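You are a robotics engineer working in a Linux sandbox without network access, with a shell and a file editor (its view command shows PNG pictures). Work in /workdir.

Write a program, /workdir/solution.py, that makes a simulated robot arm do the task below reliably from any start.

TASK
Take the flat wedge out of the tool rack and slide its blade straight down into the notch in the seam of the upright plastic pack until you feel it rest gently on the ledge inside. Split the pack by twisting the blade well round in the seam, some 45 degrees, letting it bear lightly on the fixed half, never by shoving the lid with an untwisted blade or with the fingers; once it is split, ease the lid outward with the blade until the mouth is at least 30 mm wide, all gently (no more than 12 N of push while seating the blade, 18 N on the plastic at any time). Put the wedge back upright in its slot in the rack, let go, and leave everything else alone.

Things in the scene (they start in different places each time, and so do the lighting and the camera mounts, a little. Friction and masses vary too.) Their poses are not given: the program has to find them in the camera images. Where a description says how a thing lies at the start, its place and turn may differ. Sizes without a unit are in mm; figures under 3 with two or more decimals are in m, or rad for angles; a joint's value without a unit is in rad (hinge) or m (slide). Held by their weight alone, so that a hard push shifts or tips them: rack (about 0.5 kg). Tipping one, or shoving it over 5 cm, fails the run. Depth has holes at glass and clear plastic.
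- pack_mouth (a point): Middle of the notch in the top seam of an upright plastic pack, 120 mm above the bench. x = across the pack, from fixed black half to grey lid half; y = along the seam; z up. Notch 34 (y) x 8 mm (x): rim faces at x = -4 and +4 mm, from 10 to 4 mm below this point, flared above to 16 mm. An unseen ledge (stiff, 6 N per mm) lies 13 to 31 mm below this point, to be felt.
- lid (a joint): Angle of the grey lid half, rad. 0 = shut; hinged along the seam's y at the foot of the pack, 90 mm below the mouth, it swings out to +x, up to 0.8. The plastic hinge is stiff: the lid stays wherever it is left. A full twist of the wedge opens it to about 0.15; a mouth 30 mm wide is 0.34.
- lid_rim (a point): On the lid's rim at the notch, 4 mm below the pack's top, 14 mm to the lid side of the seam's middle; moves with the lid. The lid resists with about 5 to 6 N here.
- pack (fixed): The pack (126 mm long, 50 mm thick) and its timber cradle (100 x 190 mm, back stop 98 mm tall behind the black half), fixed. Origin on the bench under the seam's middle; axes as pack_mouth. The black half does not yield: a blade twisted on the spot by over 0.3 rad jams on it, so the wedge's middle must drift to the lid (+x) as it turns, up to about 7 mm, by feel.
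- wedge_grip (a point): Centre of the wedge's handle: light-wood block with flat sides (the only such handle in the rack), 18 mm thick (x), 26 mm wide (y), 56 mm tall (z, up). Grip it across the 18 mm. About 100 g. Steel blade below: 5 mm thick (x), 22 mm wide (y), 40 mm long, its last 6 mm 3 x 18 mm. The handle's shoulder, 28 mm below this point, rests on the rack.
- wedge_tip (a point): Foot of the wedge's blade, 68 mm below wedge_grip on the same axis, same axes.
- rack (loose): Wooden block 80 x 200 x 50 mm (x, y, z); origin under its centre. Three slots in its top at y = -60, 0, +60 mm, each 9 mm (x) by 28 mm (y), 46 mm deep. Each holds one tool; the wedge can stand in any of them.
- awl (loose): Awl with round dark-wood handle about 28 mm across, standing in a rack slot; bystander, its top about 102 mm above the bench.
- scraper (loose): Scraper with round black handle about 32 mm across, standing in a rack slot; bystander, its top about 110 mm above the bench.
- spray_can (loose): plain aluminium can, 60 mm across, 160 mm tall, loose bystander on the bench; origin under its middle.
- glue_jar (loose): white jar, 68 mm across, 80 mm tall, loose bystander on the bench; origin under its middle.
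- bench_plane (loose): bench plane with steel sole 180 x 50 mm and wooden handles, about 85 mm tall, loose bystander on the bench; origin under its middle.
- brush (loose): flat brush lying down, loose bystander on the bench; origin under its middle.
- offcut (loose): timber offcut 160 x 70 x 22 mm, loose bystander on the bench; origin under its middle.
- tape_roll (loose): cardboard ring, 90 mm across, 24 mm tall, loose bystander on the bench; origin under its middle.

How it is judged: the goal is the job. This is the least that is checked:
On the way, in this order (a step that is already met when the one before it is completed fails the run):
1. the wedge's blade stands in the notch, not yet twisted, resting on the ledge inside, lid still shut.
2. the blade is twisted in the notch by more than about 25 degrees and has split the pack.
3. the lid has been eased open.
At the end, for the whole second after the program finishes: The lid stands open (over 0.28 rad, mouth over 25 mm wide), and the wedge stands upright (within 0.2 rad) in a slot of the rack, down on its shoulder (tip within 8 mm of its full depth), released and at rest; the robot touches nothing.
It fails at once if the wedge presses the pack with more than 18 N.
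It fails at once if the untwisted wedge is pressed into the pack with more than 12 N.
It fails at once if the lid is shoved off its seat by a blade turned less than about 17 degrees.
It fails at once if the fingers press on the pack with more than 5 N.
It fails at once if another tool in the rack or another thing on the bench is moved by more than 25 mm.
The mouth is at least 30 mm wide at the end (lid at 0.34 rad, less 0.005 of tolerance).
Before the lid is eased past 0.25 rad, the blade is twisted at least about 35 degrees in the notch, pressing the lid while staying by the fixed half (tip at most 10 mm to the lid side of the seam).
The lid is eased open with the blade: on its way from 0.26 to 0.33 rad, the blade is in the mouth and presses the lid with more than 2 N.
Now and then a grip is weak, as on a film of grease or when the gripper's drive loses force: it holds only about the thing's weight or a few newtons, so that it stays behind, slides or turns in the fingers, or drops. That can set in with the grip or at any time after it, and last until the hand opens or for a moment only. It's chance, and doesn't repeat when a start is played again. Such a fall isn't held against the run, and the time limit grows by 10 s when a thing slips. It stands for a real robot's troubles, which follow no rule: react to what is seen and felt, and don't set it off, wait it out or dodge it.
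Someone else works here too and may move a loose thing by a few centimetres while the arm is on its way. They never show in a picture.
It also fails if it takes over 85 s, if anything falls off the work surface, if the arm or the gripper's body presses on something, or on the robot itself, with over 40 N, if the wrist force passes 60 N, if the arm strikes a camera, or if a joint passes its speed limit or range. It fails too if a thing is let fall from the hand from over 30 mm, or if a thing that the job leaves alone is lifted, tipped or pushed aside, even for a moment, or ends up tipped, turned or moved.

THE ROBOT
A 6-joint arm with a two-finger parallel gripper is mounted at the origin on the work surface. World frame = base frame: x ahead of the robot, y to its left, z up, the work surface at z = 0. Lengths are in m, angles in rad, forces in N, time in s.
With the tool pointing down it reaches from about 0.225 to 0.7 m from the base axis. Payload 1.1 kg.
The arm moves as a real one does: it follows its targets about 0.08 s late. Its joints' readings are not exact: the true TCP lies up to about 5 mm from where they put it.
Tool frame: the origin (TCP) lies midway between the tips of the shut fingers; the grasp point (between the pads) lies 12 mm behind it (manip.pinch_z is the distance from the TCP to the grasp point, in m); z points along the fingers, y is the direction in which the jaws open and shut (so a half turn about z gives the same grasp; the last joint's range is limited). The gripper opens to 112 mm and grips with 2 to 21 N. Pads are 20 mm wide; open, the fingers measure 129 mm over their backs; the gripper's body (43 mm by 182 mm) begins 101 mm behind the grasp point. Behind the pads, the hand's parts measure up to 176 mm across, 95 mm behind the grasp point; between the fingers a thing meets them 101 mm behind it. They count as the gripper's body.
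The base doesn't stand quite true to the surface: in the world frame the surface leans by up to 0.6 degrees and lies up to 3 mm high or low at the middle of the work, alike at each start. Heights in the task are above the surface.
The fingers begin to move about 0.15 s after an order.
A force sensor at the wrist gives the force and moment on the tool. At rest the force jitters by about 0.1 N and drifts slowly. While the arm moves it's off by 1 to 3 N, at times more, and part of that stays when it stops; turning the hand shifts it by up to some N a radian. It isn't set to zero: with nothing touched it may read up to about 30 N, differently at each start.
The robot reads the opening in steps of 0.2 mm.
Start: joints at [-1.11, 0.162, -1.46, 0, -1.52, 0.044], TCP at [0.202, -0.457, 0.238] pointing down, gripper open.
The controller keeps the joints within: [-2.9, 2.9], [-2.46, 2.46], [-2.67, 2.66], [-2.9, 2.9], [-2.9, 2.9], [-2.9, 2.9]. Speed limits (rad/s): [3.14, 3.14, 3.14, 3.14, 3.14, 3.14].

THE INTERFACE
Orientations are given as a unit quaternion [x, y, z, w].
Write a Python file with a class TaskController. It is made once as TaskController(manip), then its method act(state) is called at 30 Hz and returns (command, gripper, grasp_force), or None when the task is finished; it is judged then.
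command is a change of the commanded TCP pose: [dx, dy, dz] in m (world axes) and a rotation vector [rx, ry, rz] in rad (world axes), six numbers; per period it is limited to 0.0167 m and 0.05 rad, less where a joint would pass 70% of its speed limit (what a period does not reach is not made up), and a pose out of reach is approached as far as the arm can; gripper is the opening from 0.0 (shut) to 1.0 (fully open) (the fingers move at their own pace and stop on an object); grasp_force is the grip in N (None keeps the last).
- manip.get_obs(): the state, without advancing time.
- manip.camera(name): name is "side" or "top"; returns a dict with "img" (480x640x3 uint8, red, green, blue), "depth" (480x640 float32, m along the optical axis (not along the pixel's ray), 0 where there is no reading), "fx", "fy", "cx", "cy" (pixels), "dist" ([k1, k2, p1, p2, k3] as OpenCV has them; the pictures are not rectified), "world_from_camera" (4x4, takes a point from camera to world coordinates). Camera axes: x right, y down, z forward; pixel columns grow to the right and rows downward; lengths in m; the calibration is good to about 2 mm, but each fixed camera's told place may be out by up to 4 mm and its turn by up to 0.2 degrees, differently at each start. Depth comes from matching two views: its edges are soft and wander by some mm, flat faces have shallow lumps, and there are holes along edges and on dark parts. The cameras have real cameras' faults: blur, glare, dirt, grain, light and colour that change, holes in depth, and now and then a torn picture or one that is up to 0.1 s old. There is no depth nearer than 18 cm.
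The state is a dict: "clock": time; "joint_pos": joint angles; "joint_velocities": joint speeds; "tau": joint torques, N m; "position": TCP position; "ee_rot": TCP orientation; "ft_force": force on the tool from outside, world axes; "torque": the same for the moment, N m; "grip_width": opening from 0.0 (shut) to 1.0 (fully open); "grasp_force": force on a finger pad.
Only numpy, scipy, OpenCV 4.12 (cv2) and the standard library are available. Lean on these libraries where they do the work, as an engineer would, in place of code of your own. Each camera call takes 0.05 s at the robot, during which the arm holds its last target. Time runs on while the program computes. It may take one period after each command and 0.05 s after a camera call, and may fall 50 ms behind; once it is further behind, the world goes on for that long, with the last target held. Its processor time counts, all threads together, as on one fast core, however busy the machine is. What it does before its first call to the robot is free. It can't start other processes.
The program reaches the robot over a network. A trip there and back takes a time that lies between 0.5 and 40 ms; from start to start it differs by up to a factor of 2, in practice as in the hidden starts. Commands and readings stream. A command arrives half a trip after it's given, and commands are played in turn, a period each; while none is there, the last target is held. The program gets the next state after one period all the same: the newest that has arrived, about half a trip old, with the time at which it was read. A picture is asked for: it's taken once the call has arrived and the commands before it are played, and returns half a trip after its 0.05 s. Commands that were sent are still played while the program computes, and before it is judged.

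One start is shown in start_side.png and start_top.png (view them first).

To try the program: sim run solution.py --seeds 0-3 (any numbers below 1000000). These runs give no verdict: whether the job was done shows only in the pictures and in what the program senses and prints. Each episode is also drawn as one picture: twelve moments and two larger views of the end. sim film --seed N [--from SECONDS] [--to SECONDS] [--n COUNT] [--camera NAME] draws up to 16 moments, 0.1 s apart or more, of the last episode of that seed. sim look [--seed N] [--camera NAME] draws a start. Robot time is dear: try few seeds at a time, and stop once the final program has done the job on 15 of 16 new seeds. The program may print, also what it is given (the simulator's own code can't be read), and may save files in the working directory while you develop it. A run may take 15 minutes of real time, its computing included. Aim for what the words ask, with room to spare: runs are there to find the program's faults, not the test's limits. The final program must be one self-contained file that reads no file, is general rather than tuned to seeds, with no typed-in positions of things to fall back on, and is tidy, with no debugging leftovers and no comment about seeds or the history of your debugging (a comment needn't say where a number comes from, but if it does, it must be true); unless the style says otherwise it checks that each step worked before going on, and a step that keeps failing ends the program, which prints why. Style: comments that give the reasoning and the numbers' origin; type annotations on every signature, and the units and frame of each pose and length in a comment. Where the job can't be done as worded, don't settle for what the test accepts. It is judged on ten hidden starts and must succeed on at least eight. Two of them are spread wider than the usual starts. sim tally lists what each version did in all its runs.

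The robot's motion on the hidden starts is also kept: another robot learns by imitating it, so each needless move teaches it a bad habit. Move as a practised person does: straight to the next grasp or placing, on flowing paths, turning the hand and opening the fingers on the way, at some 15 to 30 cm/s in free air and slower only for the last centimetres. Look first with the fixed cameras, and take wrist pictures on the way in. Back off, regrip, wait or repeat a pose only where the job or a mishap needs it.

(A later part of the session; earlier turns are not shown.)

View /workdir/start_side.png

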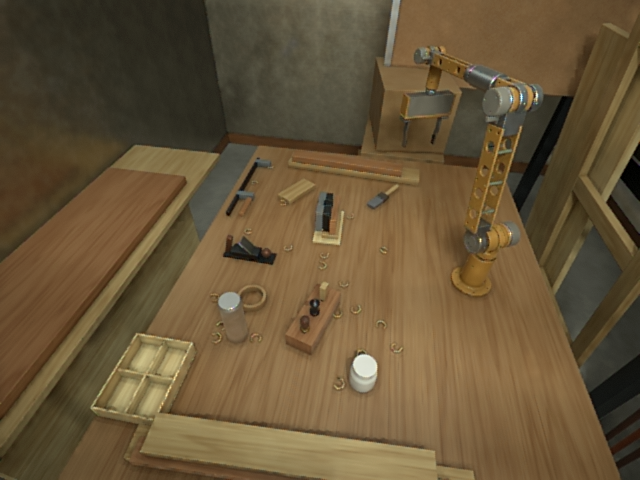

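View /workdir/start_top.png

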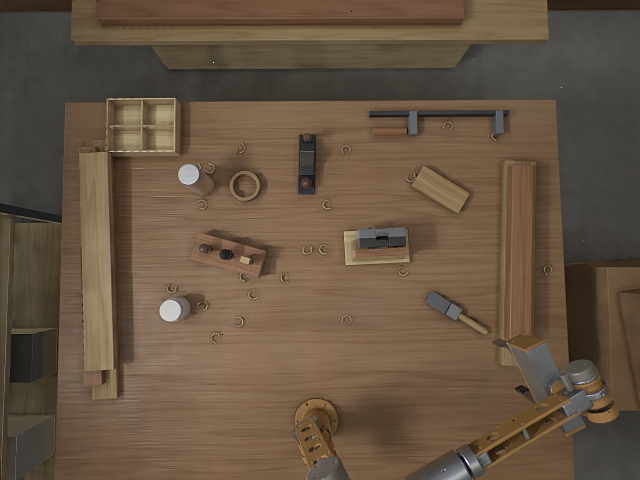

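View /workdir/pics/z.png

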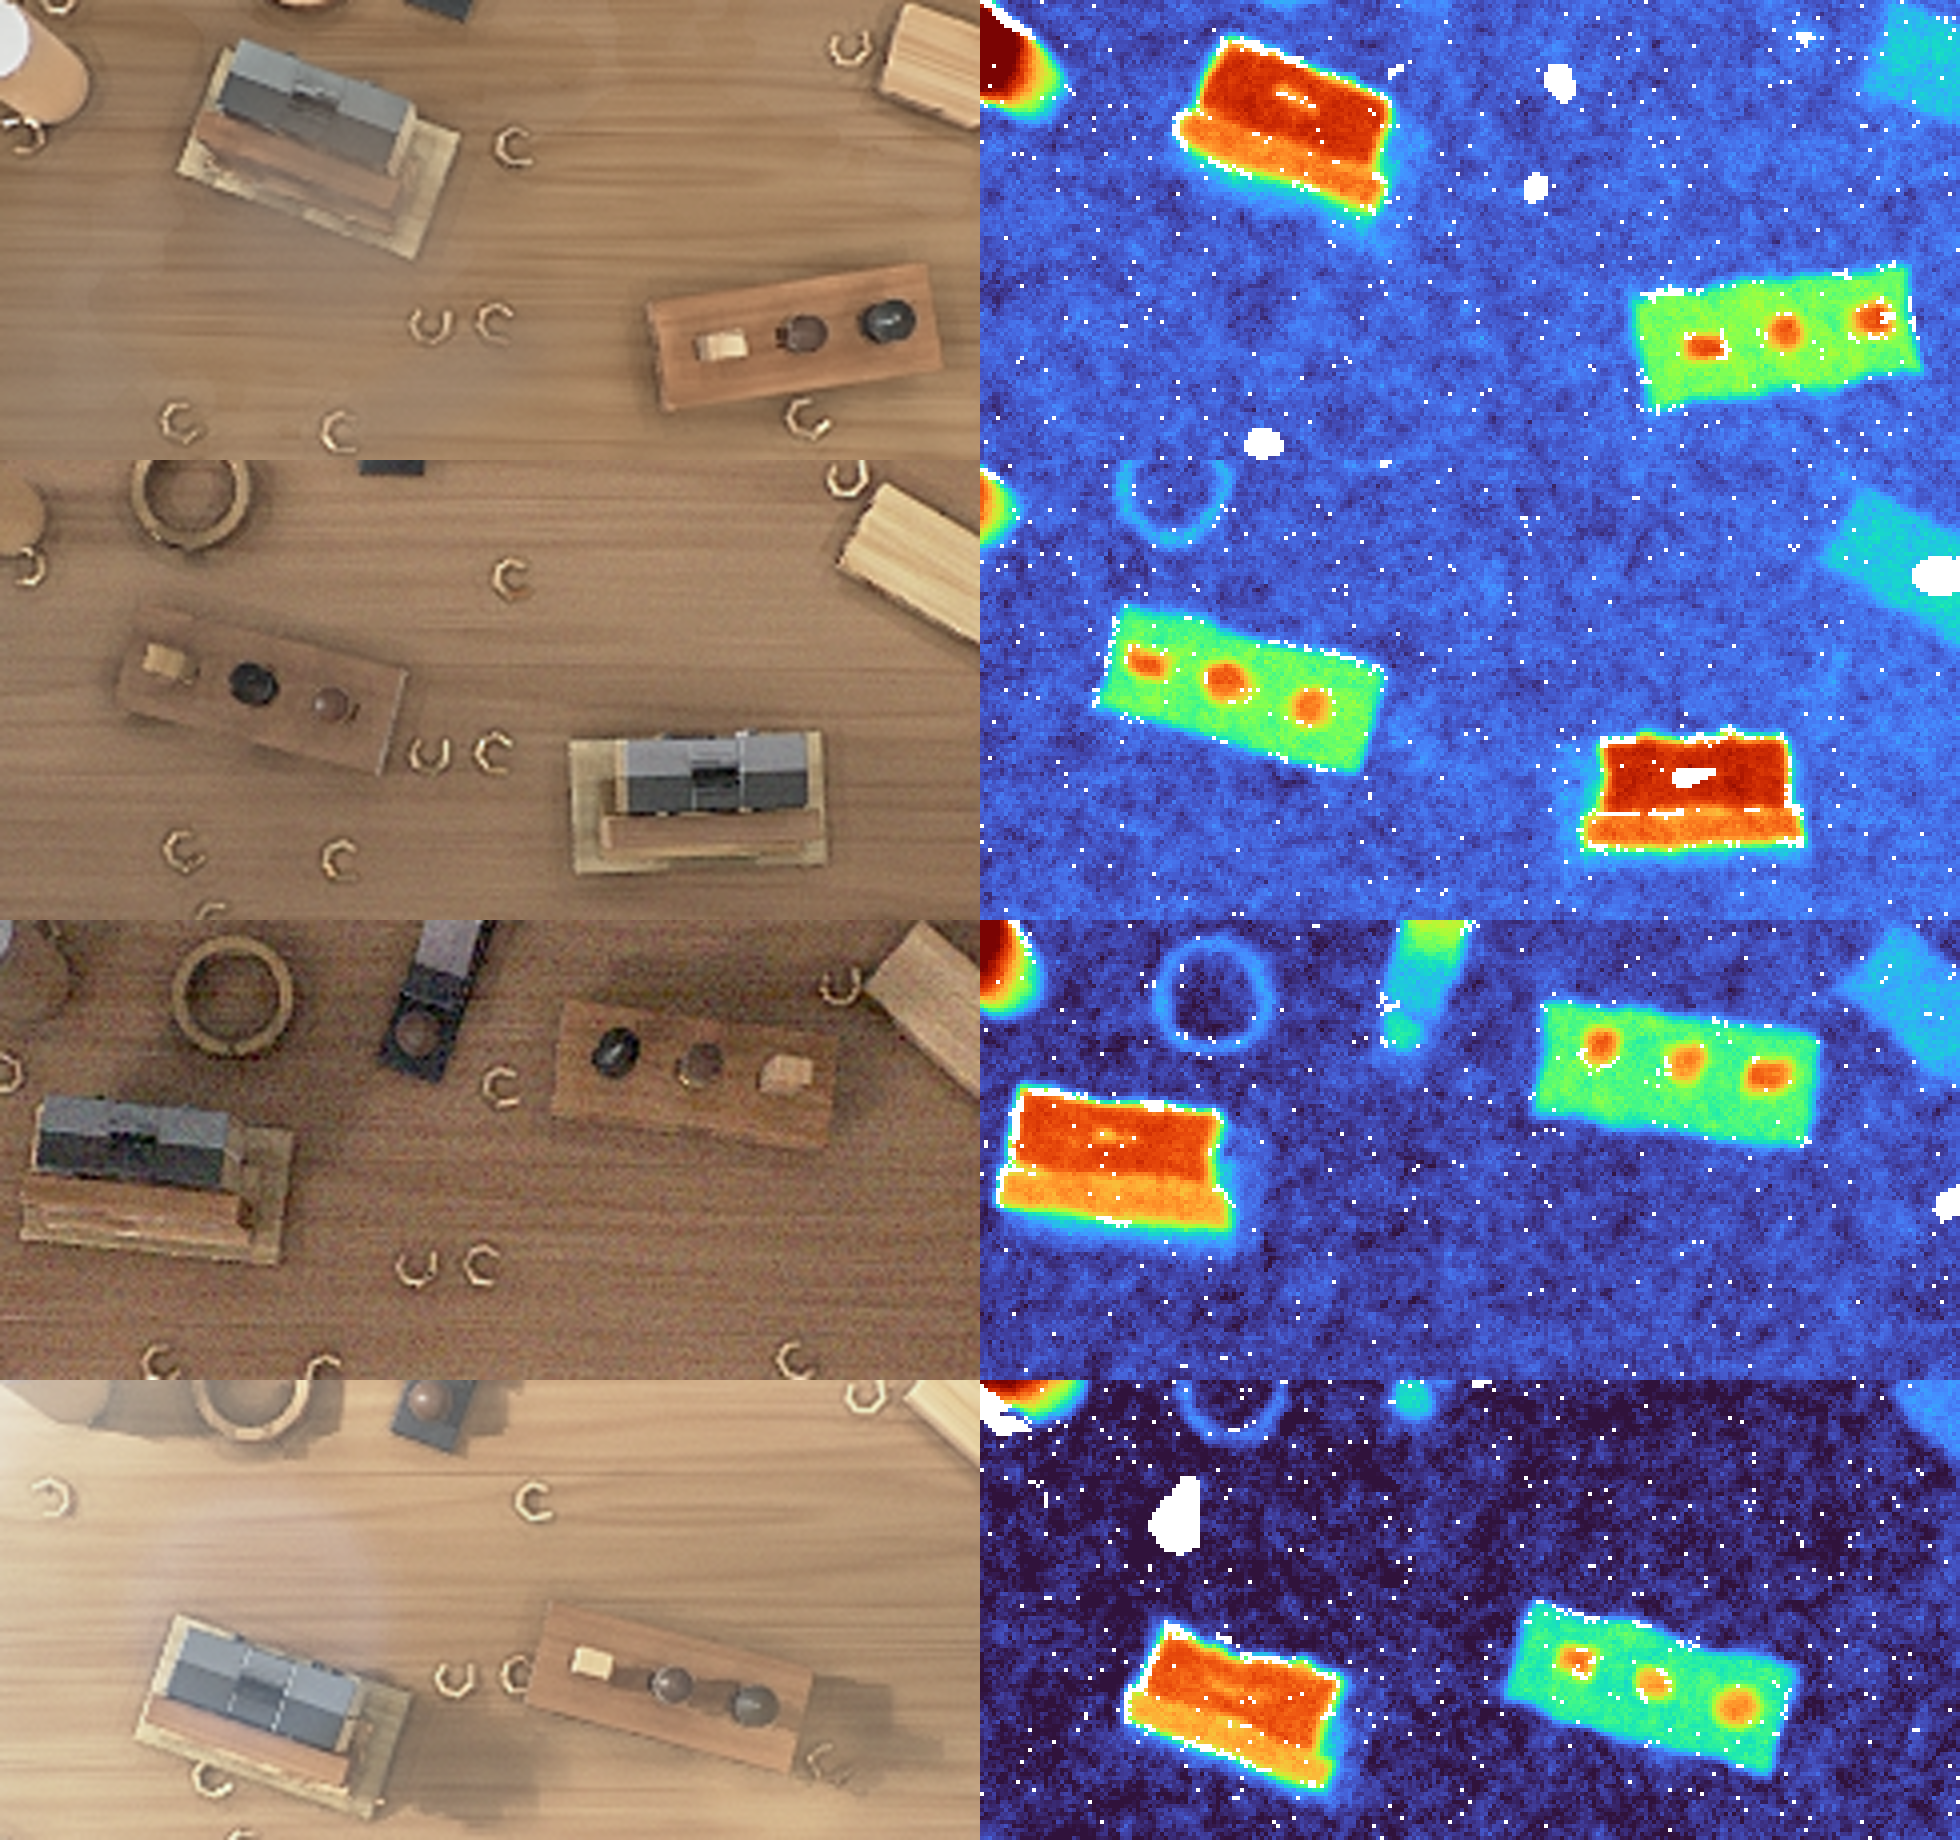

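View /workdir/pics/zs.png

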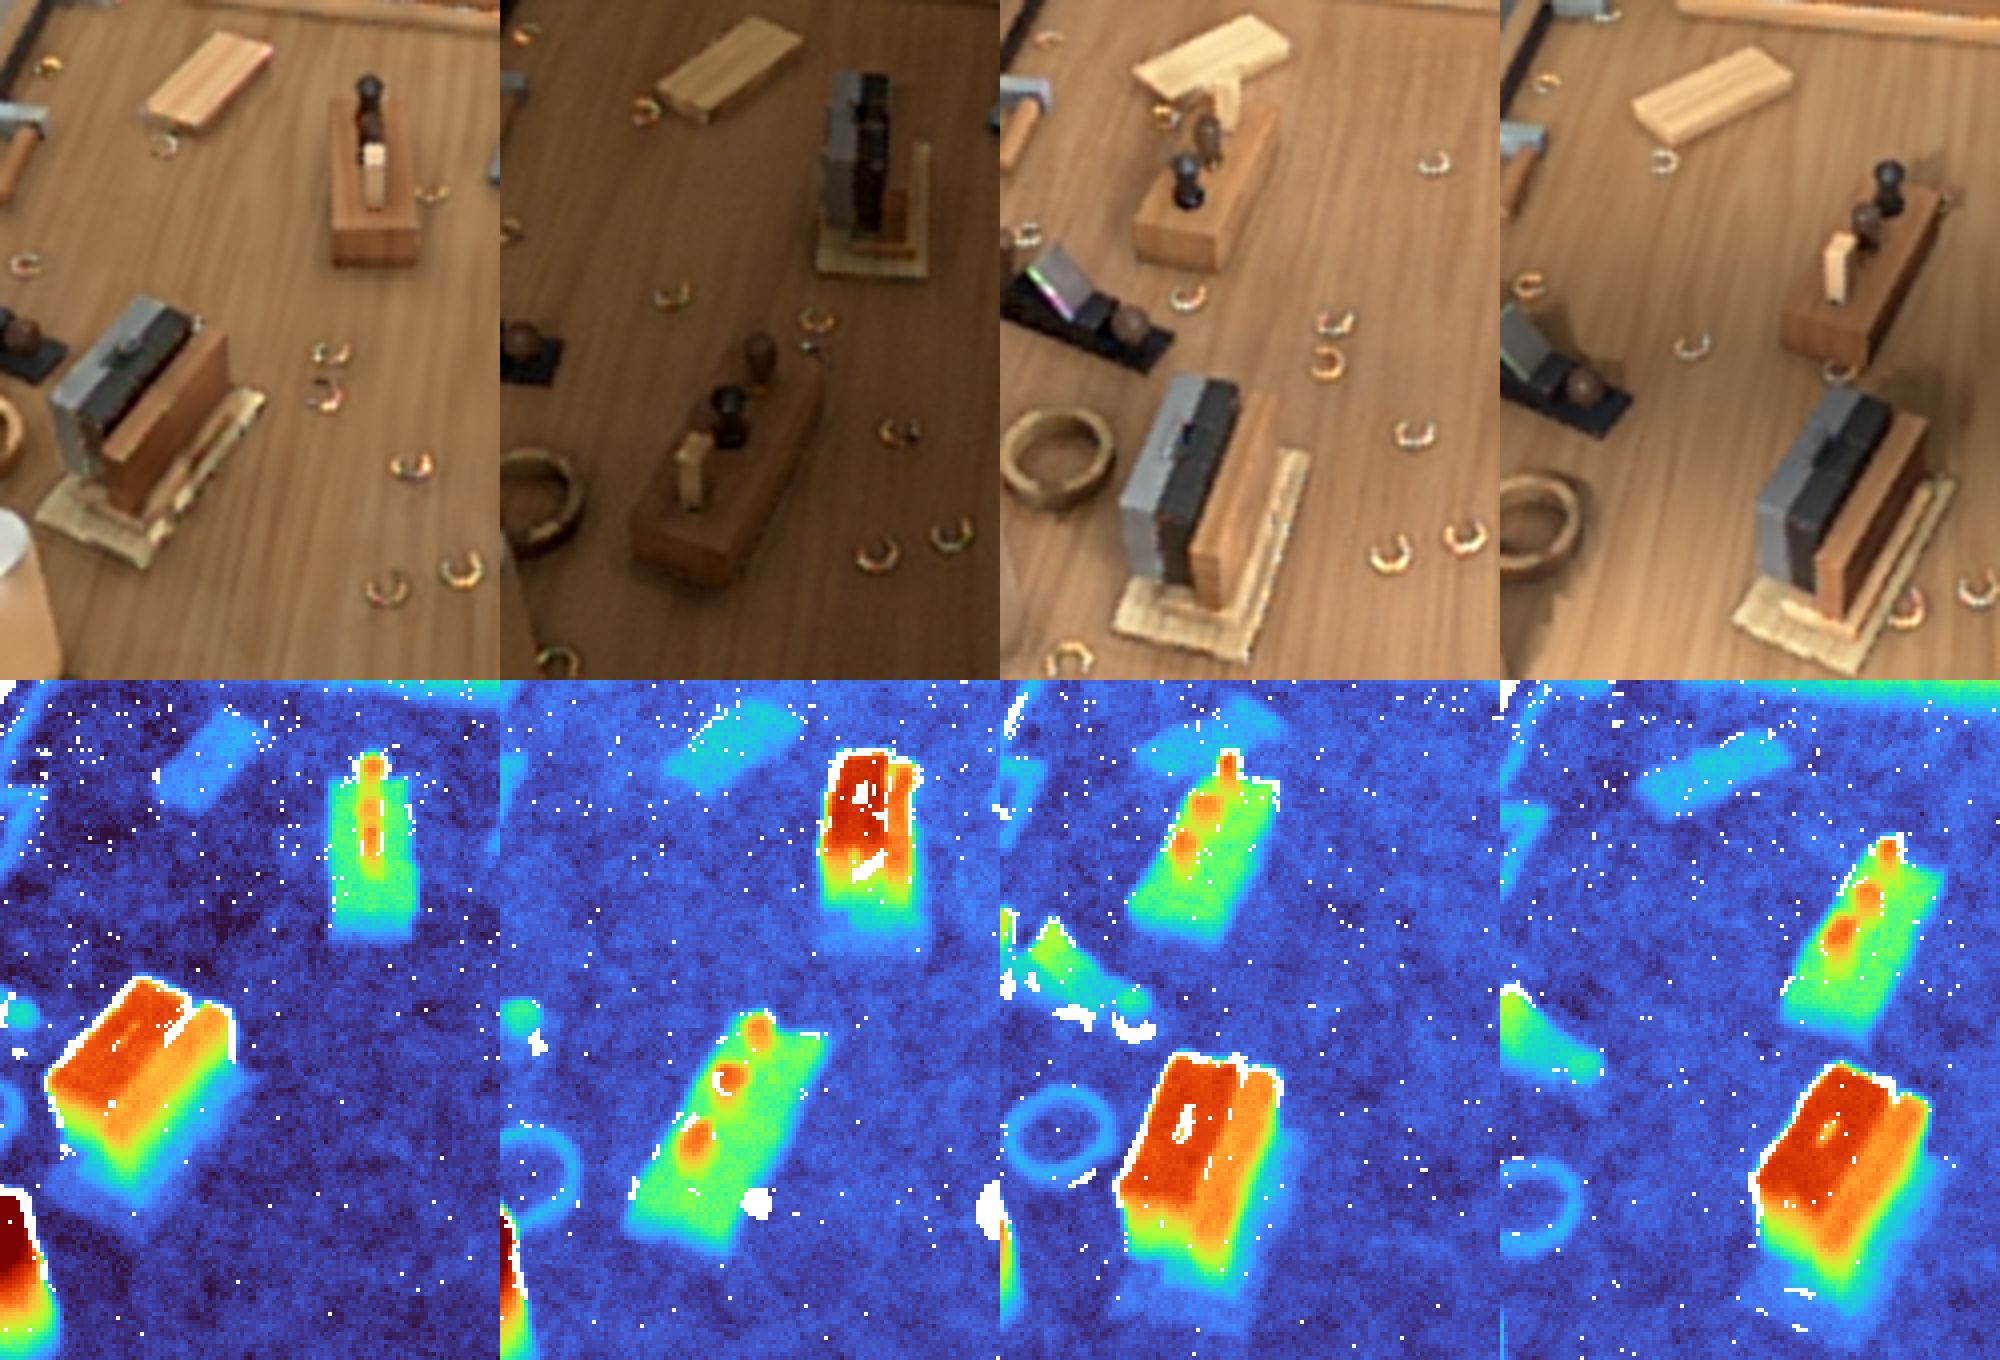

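```bash
cd /workdir; cat > dev/p1.py <<'E'
import pickle,numpy as np,cv2,time
def cloud(c):
    v,u=np.mgrid[:480,:640];d=c['depth']
    P=np.stack([(u-c['cx'])/c['fx']*d,(v-c['cy'])/c['fy']*d,d],-1)
    T=c['world_from_camera'];return P@T[:3,:3].T+T[:3,3]
def plane(P,ok):
    m=ok&(P[...,0]>.2)&(P[...,0]<.7)&(abs(P[...,1])<.4)&(abs(P[...,2])<.03)
    Q=P[m];A=np.c_[Q[:,0]-.45,Q[:,1],np.ones(len(Q))];k=np.ones(len(Q),bool)
    for t in(.012,.007,.006,.006):
        w=np.linalg.lstsq(A[k],Q[k,2],rcond=None)[0];k=abs(A@w-Q[:,2])<t
    return w,np.std((A@w-Q[:,2])[k])
def proj(c,X):
    T=c['world_from_camera'];p=(X-T[:3,3])@T[:3,:3]
    return np.stack([p[...,0]/p[...,2]*c['fx']+c['cx'],p[...,1]/p[...,2]*c['fy']+c['cy']],-1)
if __name__=='__main__':
  rows=[]
  for i in range(12):
    d=pickle.load(open(f'data/c{i}.pkl','rb'))
    s=''
    for n in('top','side'):
      for c in d[n][:2]:
        P=cloud(c);w,sd=plane(P,c['depth']>0);s+=f' | {np.round(w*1e3,1)} {sd*1e3:.1f}'
    print(i,s)
    c=d['top'][0];P=cloud(c);w,_=plane(P,c['depth']>0)
    h=P[...,2]-(w[0]*(P[...,0]-.45)+w[1]*P[...,1]+w[2])
    m=((h>.109)&(h<.135)&(c['depth']>0)).astype(np.uint8);m=cv2.morphologyEx(m,cv2.MORPH_CLOSE,np.ones((3,3)))
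    m[330:]=0;m[:130]=0;m[:,450:]=0
    n,l,st,_=cv2.connectedComponentsWithStats(m);k=1+np.argmax(st[1:,4])
    Q=P[(l==k)&(c['depth']>0)][:,:2];mu=Q.mean(0);e=np.linalg.eigh(np.cov(Q.T))[1][:,0];e*=np.sign(e[0])
    print('   ',mu,np.arctan2(e[1],e[0]),np.median(h[l==k]))
    a,b=np.mgrid[.07:-.08:-.0005,.11:-.11:-.0005]
    X=np.stack([mu[0]+a*e[0]-b*e[1],mu[1]+a*e[1]+b*e[0],a*0+.12],-1)
    uv=proj(c,X).astype(np.float32)
    im=np.mean([q['img'] for q in d['top']],0).astype(np.uint8)
    rows.append(cv2.remap(im[...,::-1].copy(),uv[...,0],uv[...,1],cv2.INTER_CUBIC))
  cv2.imwrite('pics/o.png',np.vstack([np.hstack(rows[i*4:i*4+4]) for i in range(3)]))
E
python3 dev/p1.py
```

View /workdir/pics/o.png

```text
0  | [-5.3 -5.6  7.4] 2.9 | [-5.7 -5.1  7.4] 2.9 | [-6.4 -4.4 -1. ] 2.6 | [-4.4 -3.7 -1.1] 2.6
    [0.63709248 0.1026352 ] -0.3369500653358373 0.11502898712710505
1  | [-4.1 -2.6  4. ] 2.9 | [-4.4 -2.9  3.9] 2.9 | [-5.6 -5.  -5.4] 2.5 | [-4.8 -5.6 -5.3] 2.6
    [ 0.57276502 -0.25276715] 0.34067243869340413 0.11522140766055053
2  | [-3.9 -3.9 -2.1] 2.9 | [-3.7 -4.3 -1.9] 2.8 | [ 0.2 -5.2  3.4] 2.6 | [-0.1 -6.4  3.5] 2.6
    [0.49844172 0.14009685] -0.2824363543250751 0.11499537868705359
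3  | [-4.4 -9.2  7.2] 2.9 | [-5.6 -9.3  7.2] 2.9 | [-3.7 -8.2  4.6] 2.5 | [-3.9 -6.9  4.6] 2.6
    [ 0.47842329 -0.18292098] 0.04098719985498424 0.11473448584930163
4  | [-4.3 -3.5 -5.3] 2.9 | [-2.8 -3.6 -5. ] 2.9 | [-6.3 -4.5  0.9] 2.5 | [-5.4 -5.3  0.9] 2.5
    [0.59440605 0.17101729] -0.3246701780679126 0.11600815871089212
5  | [-4.1 -5.1  0.5] 2.9 | [-4.4 -5.6  0.3] 2.9 | [-1.9 -5.   4. ] 2.6 | [-1.9 -4.7  3.8] 2.6
    [ 0.47353316 -0.18041469] -0.12842666379667586 0.11438868517741216
6  | [-1.4 -6.9  0.8] 2.9 | [-0.7 -6.4  1. ] 2.9 | [-0.8 -7.   3.5] 2.5 | [-2.  -5.4  3. ] 2.5
    [0.56960091 0.21474844] -0.08569500141449883 0.11505000003663686
7  | [-1.4 -6.3  4. ] 2.9 | [-2.  -5.6  4. ] 2.9 | [-3.6 -6.6  5.8] 2.5 | [-4.2 -6.1  5.8] 2.5
    [ 0.53883024 -0.17155516] -0.19400795634753926 0.11436071071035568
8  | [-3.2 -7.3  1.8] 2.9 | [-3.9 -6.6  1.7] 2.9 | [-5.4 -6.9  5.3] 2.6 | [-5.1 -6.8  5.2] 2.5
    [0.50103996 0.21131776] 0.1711500928719721 0.11593810942323325
9  | [-2.3 -6.4  9. ] 2.9 | [-3.6 -5.9  8.9] 2.9 | [-3.9 -2.9 -1.3] 2.6 | [-5.5 -3.1 -1.2] 2.6
    [ 0.57455477 -0.17449194] 0.18945850421898178 0.11377587641927454
10  | [-6.1 -1.9 -2.7] 2.9 | [-8.1 -1.9 -2.8] 2.9 | [-3.  -5.5  4.8] 2.5 | [-3.9 -5.5  4.8] 2.5
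    [0.63263219 0.1164751 ] -0.22478621069239468 0.11542195865237995
11  | [-6.5 -4.8 -4.9] 2.9 | [-7.  -4.9 -4.6] 2.9 | [-2.1 -4.8  4.2] 2.5 | [-1.2 -4.5  4.4] 2.6
    [0.47591038 0.15661926] -0.28482110314916004 0.11528502508206556
```

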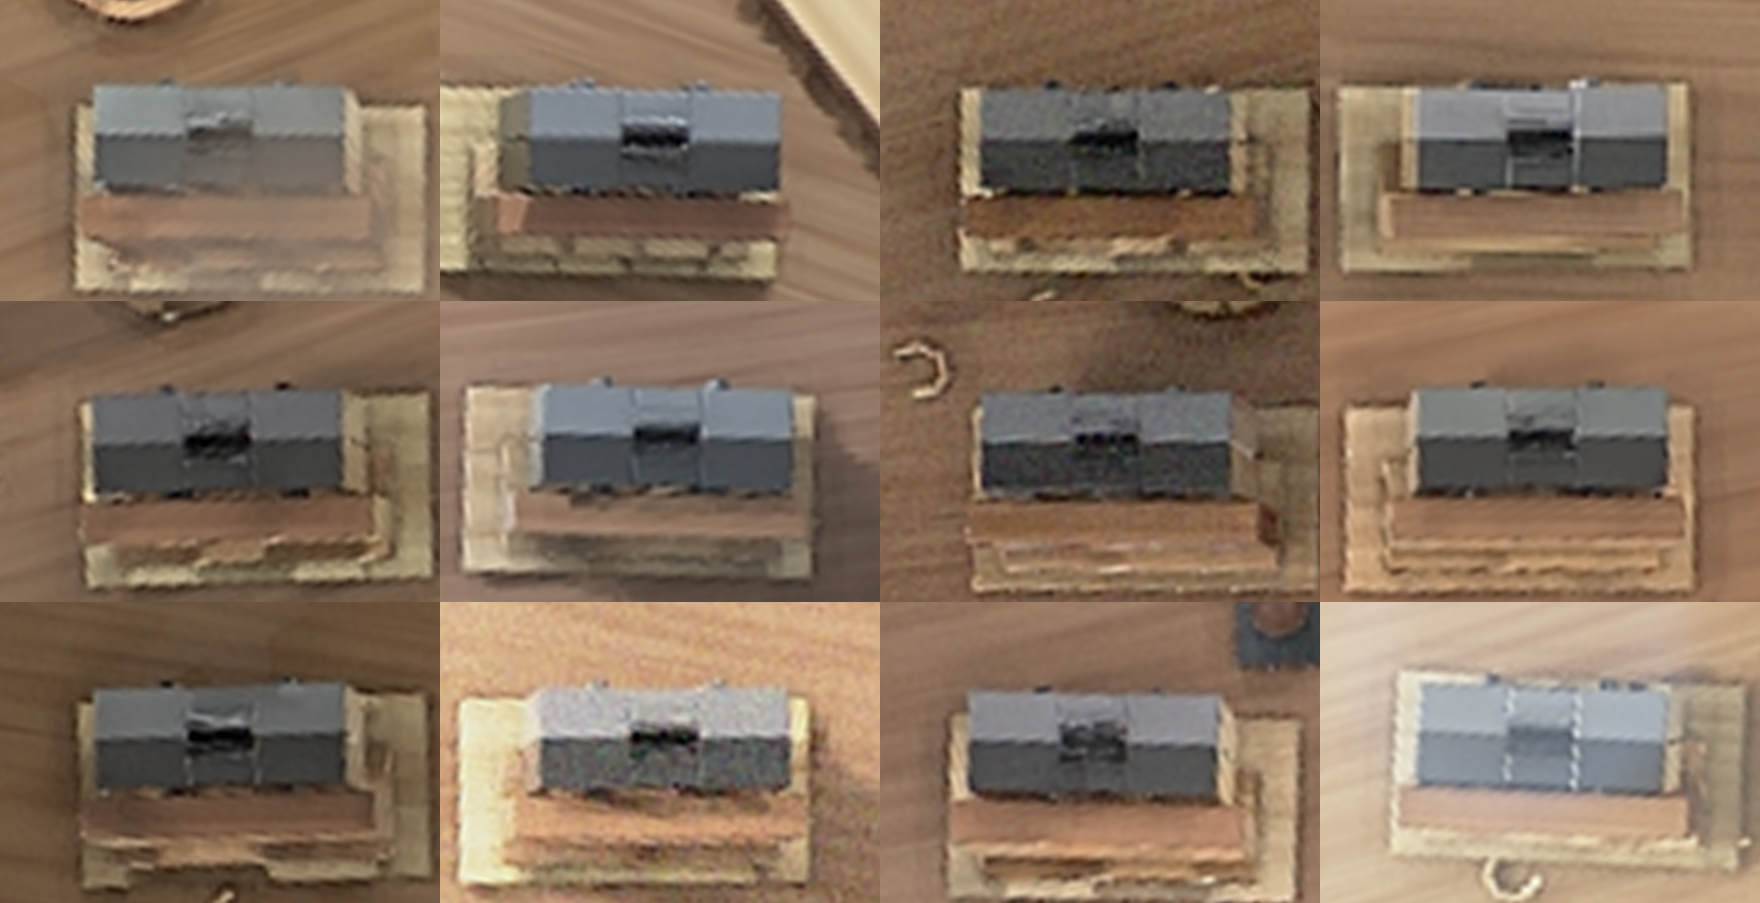

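```bash
cd /workdir; cat > dev/per.py <<'E'
import numpy as np, cv2
from scipy.optimize import minimize
def rot2(a):
    c,s=np.cos(a),np.sin(a);return np.array([[c,-s],[s,c]])
class View:
    def __init__(s,shot,bench=None):
        s.T=shot['world_from_camera'];s.f=np.array([shot['fx'],shot['fy']]);s.c=np.array([shot['cx'],shot['cy']])
        s.img=shot['img'];d=shot['depth'];s.depth=d
        v,u=np.mgrid[:480,:640].astype(np.float32)
        R=s.T[:3,:3].astype(np.float32)
        ray=np.stack([(u-s.c[0])/s.f[0],(v-s.c[1])/s.f[1],np.ones_like(u)],-1).astype(np.float32)
        s.P=(ray*d[...,None])@R.T+s.T[:3,3].astype(np.float32)
        s.P[d==0]=np.nan
        Q=s.P[::3,::3].reshape(-1,3);Q=Q[(Q[:,0]>.2)&(Q[:,0]<.7)&(abs(Q[:,1])<.4)&(abs(Q[:,2])<.03)]
        A=np.c_[Q[:,:2],np.ones(len(Q))];k=np.ones(len(Q),bool)
        for t in(.012,.007,.006,.006):
            w=np.linalg.lstsq(A[k],Q[k,2],rcond=None)[0];k=abs(A@w-Q[:,2])<t
        s.bench=w
        s.H=(s.P[...,2]-s.P[...,:2]@w[:2].astype(np.float32)-np.float32(w[2]))
    def pix(s,xy,h):
        X=np.concatenate([xy,(xy@s.bench[:2]+s.bench[2]+h)[...,None]],-1)
        p=(X-s.T[:3,3])@s.T[:3,:3]
        return (p[...,:2]/p[...,2:]*s.f+s.c).astype(np.float32)
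    def sample(s,im,xy,h,k=cv2.INTER_LINEAR):
        return cv2.remap(im,s.pix(xy,h),None,k,borderMode=cv2.BORDER_REPLICATE)
def grid(pose,hx,hy,step):
    a,b=np.meshgrid(np.arange(-hx,hx+step/2,step),np.arange(-hy,hy+step/2,step),indexing='ij')
    return np.stack([a,b],-1)@rot2(pose[2]).T+pose[:2]
def coarse(v,size,h,tol,centre,reach,yaws,step=.004):
    best=(-9,None)
    g=grid(np.r_[centre,0],reach,reach,step)
    H=v.sample(v.H,g,h,cv2.INTER_NEAREST)
    on=(abs(H-h)<tol).astype(np.float32);low=(H<h-tol).astype(np.float32)
    n=len(g);mid=((n-1)/2,)*2
    k=tuple(int(round(x/step))|1 for x in size[::-1]);k2=(k[0]+8,k[1]+8)
    for y in yaws:
        M=cv2.getRotationMatrix2D(mid,-np.degrees(y),1)
        a=cv2.warpAffine(on,M,(n,n));b=cv2.warpAffine(low,M,(n,n))
        inner=cv2.blur(a-b,k)
        ring=(cv2.boxFilter(b-a,-1,k2,normalize=False)-cv2.boxFilter(b-a,-1,k,normalize=False))/(k2[0]*k2[1]-k[0]*k[1])
        _,sc,_,(j,i)=cv2.minMaxLoc(inner+ring)
        if sc>best[0]:best=(sc,np.r_[centre+rot2(y)@((np.array([i,j])-mid[0])*step),y])
    return best
if __name__=='__main__':
  import pickle,time
  for i in range(12):
    d=pickle.load(open(f'data/c{i}.pkl','rb'))
    for n in('top','side'):
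        t=time.time();v=View(d[n][0]);t1=time.time()
        r=coarse(v,(.08,.2),.05,.015,np.array([.45,0]),.48,np.radians(np.arange(-90,90,6)))
        p=coarse(v,(.05,.126),.118,.012,np.array([.45,0]),.48,np.radians(np.arange(-90,90,6)))
        t2=time.time()
        g=grid(r[1],.03,.09,.002);hr=np.nanmedian(v.sample(v.H,g,.05,0))
        g=grid(p[1],.018,.05,.002);hp=np.nanmedian(v.sample(v.H,g,.12,0))
        g=grid(p[1],.003,.05,.002)+rot2(p[1][2])@[-.039,0];hb=np.nanmedian(v.sample(v.H,g,.098,0))
        print(i,n,'%.2f'%r[0],r[1].round(3),'%.2f'%p[0],p[1].round(3),np.round([hr,hp,hb],4),'%.3f %.3f'%(t1-t,t2-t1))
E
python3 dev/per.py
```

```text
0 top 1.56 [ 0.483 -0.242  0.105] 1.39 [ 0.639  0.103 -0.314] [0.0515 0.115  0.0964] 0.035 0.116
0 side 1.41 [ 0.483 -0.234  0.209] 1.48 [ 0.633  0.109 -0.314] [0.0524 0.1162 0.0958] 0.025 0.112
1 top 1.56 [ 0.579  0.115 -0.105] 1.44 [ 0.573 -0.25   0.314] [0.0516 0.1154 0.0963] 0.028 0.092
1 side 1.46 [0.582 0.112 0.   ] 1.42 [ 0.573 -0.252  0.209] [0.0536 0.1178 0.1005] 0.026 0.116
2 top 1.63 [ 0.594 -0.177 -0.314] 1.47 [ 0.5    0.14  -0.314] [0.052  0.1151 0.0951] 0.021 0.112
2 side 1.39 [ 0.595 -0.161 -0.314] 1.50 [ 0.497  0.145 -0.314] [0.0525 0.1141 0.0972] 0.024 0.111
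3 top 1.56 [ 0.538  0.145 -0.209] 1.33 [ 0.478 -0.188  0.   ] [0.0518 0.1149 0.0951] 0.021 0.116
3 side 1.48 [ 0.541  0.157 -0.209] 1.43 [ 0.479 -0.166  0.105] [0.0533 0.1172 0.097 ] 0.017 0.117
4 top 1.63 [ 0.557 -0.248 -0.209] 1.46 [ 0.595  0.176 -0.314] [0.0529 0.1167 0.098 ] 0.020 0.113
4 side 1.35 [ 0.559 -0.236 -0.209] 1.45 [ 0.59   0.179 -0.209] [0.0526 0.114  0.0955] 0.021 0.113
5 top 1.57 [ 0.551  0.182 -0.314] 1.44 [ 0.475 -0.184 -0.105] [0.0516 0.1148 0.0964] 0.022 0.086
5 side 1.53 [ 0.55   0.19  -0.314] 1.36 [ 0.476 -0.172 -0.105] [0.0521 0.1149 0.0965] 0.018 0.082
6 top 1.62 [ 0.632 -0.18  -0.105] 1.54 [ 0.569  0.217 -0.105] [0.0516 0.1154 0.0984] 0.026 0.106
6 side 1.38 [ 0.634 -0.164 -0.105] 1.53 [ 0.566  0.221 -0.105] [0.0544 0.1145 0.0967] 0.022 0.104
7 top 1.62 [0.603 0.147 0.209] 1.50 [ 0.54  -0.174 -0.209] [0.0519 0.1151 0.0975] 0.020 0.109
7 side 1.49 [0.604 0.16  0.209] 1.42 [ 0.542 -0.163 -0.209] [0.0519 0.1148 0.0952] 0.020 0.105
8 top 1.62 [ 0.542 -0.239 -0.105] 1.53 [0.503 0.212 0.209] [0.0529 0.1161 0.0979] 0.021 0.118
8 side 1.42 [ 0.543 -0.227 -0.105] 1.53 [0.506 0.216 0.209] [0.0524 0.1152 0.0957] 0.025 0.114
9 top 1.56 [0.623 0.178 0.314] 1.44 [ 0.577 -0.173  0.209] [0.0514 0.1137 0.0957] 0.022 0.111
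9 side 1.50 [0.62  0.19  0.314] 1.29 [ 0.574 -0.162  0.314] [0.0514 0.1144 0.0964] 0.018 0.107
10 top 1.61 [ 0.537 -0.235  0.209] 1.52 [ 0.634  0.116 -0.209] [0.0514 0.1151 0.097 ] 0.020 0.097
10 side 1.42 [ 0.537 -0.219  0.209] 1.35 [ 0.634  0.133 -0.209] [0.0515 0.115  0.0975] 0.018 0.105
11 top 1.58 [ 0.481 -0.136 -0.314] 1.42 [ 0.477  0.16  -0.314] [0.052  0.1152 0.0972] 0.020 0.109
11 side 1.45 [ 0.489 -0.123 -0.209] 1.57 [ 0.485  0.161 -0.314] [0.0529 0.1158 0.0976] 0.023 0.116
```

```bash
cd /workdir; cat > dev/per2.py <<'E'
from per import *
from scipy.ndimage import gaussian_filter1d
import pickle,time
def peak(s):
    i=int(np.clip(np.argmax(s),1,len(s)-2));a,b,c=s[i-1:i+2]
    return i+float(np.clip(.5*(a-c)/min(a-2*b+c,-1e-9),-1,1)),b
def fine(v,feat,pose,size,h,lines,span=8,dyaw=.09):
    hx,hy=int(size[0]*500),int(size[1]*500);m=span+6
    ys=np.linspace(-dyaw,dyaw,13);res=[]
    def one(y):
        p=v.sample(feat,grid(np.r_[pose[:2],pose[2]+y],(hx+m)*1e-3,(hy+m)*1e-3,.001),h)
        if p.ndim==2:p=p[...,None]
        def steps(q,n):
            pr=np.stack([c.mean(1) for c in np.array_split(q,n,1)],1)
            return np.sqrt(np.linalg.norm(gaussian_filter1d(pr,1.5,axis=0,order=1),axis=2)).mean(1)
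        sx=steps(p[:,m+4:-m-4],4);sy=steps(p[m+4:-m-4].transpose(1,0,2),2)
        o=np.arange(-span,span+1)
        ax,bx=peak(sum(sx[hx+m+int(l*1e3)+o] for l in lines));ay,by=peak(sy[m+o]+sy[m+2*hy+o])
        return bx+.5*by,ax-span,ay-span
    i,_=peak(np.array([one(y)[0] for y in ys]));y=np.interp(i,np.arange(13),ys)
    _,dx,dy=one(y)
    return np.r_[pose[:2]+rot2(pose[2]+y)@[dx*1e-3,dy*1e-3],pose[2]+y]
def colfeat(v):
    L=np.log(v.img.astype(np.float32)+8);m=L.mean(2,keepdims=True)
    return m+3*(L-m)
def hfeat(v,h):
    H=v.H.copy();bad=np.isnan(H);H=np.clip(np.nan_to_num(H),0,h)
    w=cv2.GaussianBlur((~bad).astype(np.float32),(0,0),1)
    return np.where(bad,cv2.GaussianBlur(H,(0,0),1)/(w+1e-6),H)/h
if __name__=='__main__':
  ims=[]
  for i in range(12):
    d=pickle.load(open(f'data/c{i}.pkl','rb'))
    v=View(d['top'][0])
    r=coarse(v,(.08,.2),.05,.015,np.array([.45,0]),.48,np.radians(np.arange(-90,90,6)))[1]
    p=coarse(v,(.05,.126),.118,.012,np.array([.45,0]),.48,np.radians(np.arange(-90,90,6)))[1]
    out=[]
    for n,k in(('top',0),('top',1),('top',2),('side',0),('side',1)):
        v=View(d[n][k]);cf=colfeat(v);hf=hfeat(v,.05)
        pf=fine(v,cf,p,(.05,.126),.116,(-.025,0,.025),span=8 if n=='top' else 14)
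        rc=fine(v,cf,r,(.08,.2),.05,(-.04,.04),span=8 if n=='top' else 14)
        rd=fine(v,hf,r,(.08,.2),.05,(-.04,.04),span=8 if n=='top' else 14)
        out.append(np.r_[pf,rc,rd])
        if k==0:
            ims.append(v.sample(v.img[...,::-1].copy(),grid(np.r_[rc[:2],rc[2]+np.pi],.055,.115,.0005),.05,cv2.INTER_CUBIC))
    o=np.array(out);ref=o[0].copy();ref[6:]=ref[3:6]
    np.set_printoptions(suppress=True,linewidth=200);print(i,ref.round(3));print(((o-ref)*1e3).round(1))
  cv2.imwrite('pics/o.png',np.vstack([np.hstack(ims[i*4:i*4+4]) for i in range(6)]))
E
python3 dev/per2.py
```

View /workdir/pics/o.png

```text
0 [ 0.64   0.102 -0.34   0.485 -0.244  0.159  0.485 -0.244  0.159]
[[  0.    0.    0.    0.    0.    0.    0.3   0.8 -17.3]
 [ -0.   -0.    0.2  -0.    0.    0.4   0.2   0.5 -15.1]
 [ -0.   -0.    0.4  -0.    0.1   0.3   0.4   0.1 -17.2]
 [ -3.3   2.6  -3.4   0.1  -1.6   8.6   0.1   3.5  10.1]
 [ -3.4   2.9  -1.8   0.   -1.7   7.6   1.6  -4.5  18.3]]
1 [ 0.573 -0.25   0.317  0.581  0.115 -0.061  0.581  0.115 -0.061]
[[  0.    0.    0.    0.    0.    0.   -1.5   0.6 -22.6]
 [ -0.    0.    0.6   0.1  -0.   -0.2  -2.9  -0.9   2.6]
 [ -0.    0.1   1.1   0.    0.    0.8  -2.6   0.3 -19.2]
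 [  0.3 -13.3 -10.1   3.9  -8.7   4.1   0.8  -8.   -3.5]
 [  0.3 -12.9  -8.9   3.9  -8.8   4.    0.6  -7.7  -0.9]]
2 [ 0.499  0.138 -0.282  0.595 -0.176 -0.314  0.595 -0.176 -0.314]
[[  0.    0.    0.    0.    0.    0.    0.4  -0.4   2. ]
 [  0.    0.2  -1.2  -0.2  -0.3  -0.5   0.2  -0.4  -8.7]
 [  0.   -0.1  -2.8   0.    0.    1.7  -0.9  -0.3  -7.3]
 [ -0.7   3.7  -1.7   0.3   3.9  11.3   1.1   2.1 -34.4]
 [ -0.7   3.6  -2.5   0.3   4.1  11.2  -0.5   0.3  -2.5]]
3 [ 0.481 -0.183  0.053  0.538  0.142 -0.244  0.538  0.142 -0.244]
[[  0.    0.    0.    0.    0.    0.   -0.6   0.7   0. ]
 [  0.2   0.    0.1   0.2   0.2  -2.9   0.5   2.7   2.6]
 [ -0.3  -0.    2.1   0.3  -0.1  -3.8   0.5   1.2 -17. ]
 [ -0.    7.6  36.9   4.    9.6  17.3   1.3   8.9   8.2]
 [ -0.    7.8  36.9   4.2  10.1  13.4   2.1  11.8   6.9]]
4 [ 0.597  0.174 -0.298  0.558 -0.249 -0.234  0.558 -0.249 -0.234]
[[  0.    0.    0.    0.    0.    0.   -0.6   0.9  -3.3]
 [ -0.1  -0.1  -1.5   1.    4.4   1.7  -0.6  -0.2  -6.2]
 [ -0.1  -0.   -0.7  -0.1   0.    1.4  -1.    0.2  -6. ]
 [  1.8   8.    6.4 -13.8   6.3 -65.3   2.    7.6   1.6]
 [ -0.7   0.9  14.6   2.3   1.3  19.9  -0.4   7.4 -35.6]]
5 [ 0.476 -0.185 -0.151  0.553  0.184 -0.32   0.553  0.184 -0.32 ]
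[[  0.    0.    0.    0.    0.    0.   -0.7  -2.   -6.2]
 [ -0.   -0.   -0.7   0.    0.1   0.   -0.6  -1.    3.5]
 [  0.   -0.   -1.    0.    0.    0.   -0.2  -0.6   7.4]
 [  1.9   0.    3.2   0.    1.8 -10.7  -0.3   4.5  -8.2]
 [  1.9  -0.6   3.1   0.    1.5 -10.3  -0.7   5.5  23.9]]
6 [ 0.57   0.213 -0.087  0.634 -0.178 -0.116  0.634 -0.178 -0.116]
[[  0.    0.    0.    0.    0.    0.   -0.5  -1.9   3.9]
 [ -0.2  -0.1   8.2   0.2  -0.    1.   -0.4  -2.   -1.3]
 [ -0.3  -0.    3.9   0.8   0.2  23.   -1.4  -1.   -1.9]
 [ -0.1   3.9   5.4 -14.8   3.8 101.5   0.7   4.6  19.7]
 [  0.1   3.8   4.8 -14.5   2.4  96.1   0.3   1.5   9.5]]
7 [ 0.541 -0.173 -0.194  0.604  0.147  0.202  0.604  0.147  0.202]
[[  0.    0.    0.    0.    0.    0.   -0.8  -0.2  16.8]
 [ -0.    0.   -0.5  -0.   -0.   -0.5  -2.2  -1.   19.7]
 [ -0.   -0.    0.   -0.   -0.1   0.4  -1.1  -0.8  17.9]
 [  2.1   8.7   0.7 -13.7   3.5 -77.7   1.8   7.4  49.6]
 [  2.2   8.5  -1.4 -13.7   3.5 -76.3   1.6   4.9  41. ]]
8 [ 0.505  0.213  0.201  0.543 -0.24  -0.089  0.543 -0.24  -0.089]
[[  0.    0.    0.    0.    0.    0.   -0.5  -0.5 -19.4]
 [  0.    0.    0.9  -0.1  -0.2   1.2  -1.2   0.6 -12. ]
 [  0.    0.1  -1.3  -0.1  -0.1   0.8  -0.3   0.6  -9.9]
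 [ -1.2  -0.6   1.9 -15.4   0.9  16.8  -1.8   6.8 -11. ]
 [ -1.2  -0.6   4.1 -15.2  -0.3  14.   -2.3   1.9  -4.4]]
9 [ 0.578 -0.175  0.193  0.624  0.179  0.298  0.624  0.179  0.298]
[[  0.    0.    0.    0.    0.    0.   -2.7  -0.4  -7. ]
 [ -0.3  -0.1   0.6  -0.1  -0.1  -3.9  -2.1  -0.1  10.4]
 [  0.1  -0.1  -3.5   0.2   0.3  -5.   -3.3  -0.7  -0.8]
 [ -2.    8.7 -20.8  -4.3   5.6  -3.9  -4.4   6.   -2.6]
 [ -2.    8.8 -21.3  -4.4   5.7  -3.8  -4.3   6.9  -2.9]]
10 [ 0.635  0.121 -0.246  0.535 -0.232  0.241  0.535 -0.232  0.241]
[[  0.    0.    0.    0.    0.    0.    0.1  -4.7 -10.6]
 [  0.    0.1  -0.1   0.1  -0.4  -0.4   0.1  -4.    2.9]
 [ -0.    0.    0.1   1.2  -4.8  -1.6   0.5  -3.8  -1.6]
 [  4.1   6.5  -9.4   5.9   2.7  -9.7   6.3   5.8 -11.7]
 [  4.1   5.6  -5.7   6.    2.6 -16.7   5.4   7.7 -25.3]]
11 [ 0.479  0.156 -0.326  0.481 -0.136 -0.262  0.481 -0.136 -0.262]
[[ 0.   0.   0.   0.   0.   0.  -1.1 -0.3 -0.2]
 [ 0.2 -0.4 -1.9  0.1  0.1 -0.8 -0.7  0.3  1. ]
 [ 0.  -0.  -1.   0.   0.  -0.  -1.7 -0.2 -3.9]
 [ 7.2 -0.   4.  -5.   5.3 10.1  7.2  4.6 18.4]
 [ 7.3  0.1  3.6 -4.7  5.9 11.3  6.3  4.   6.5]]
```

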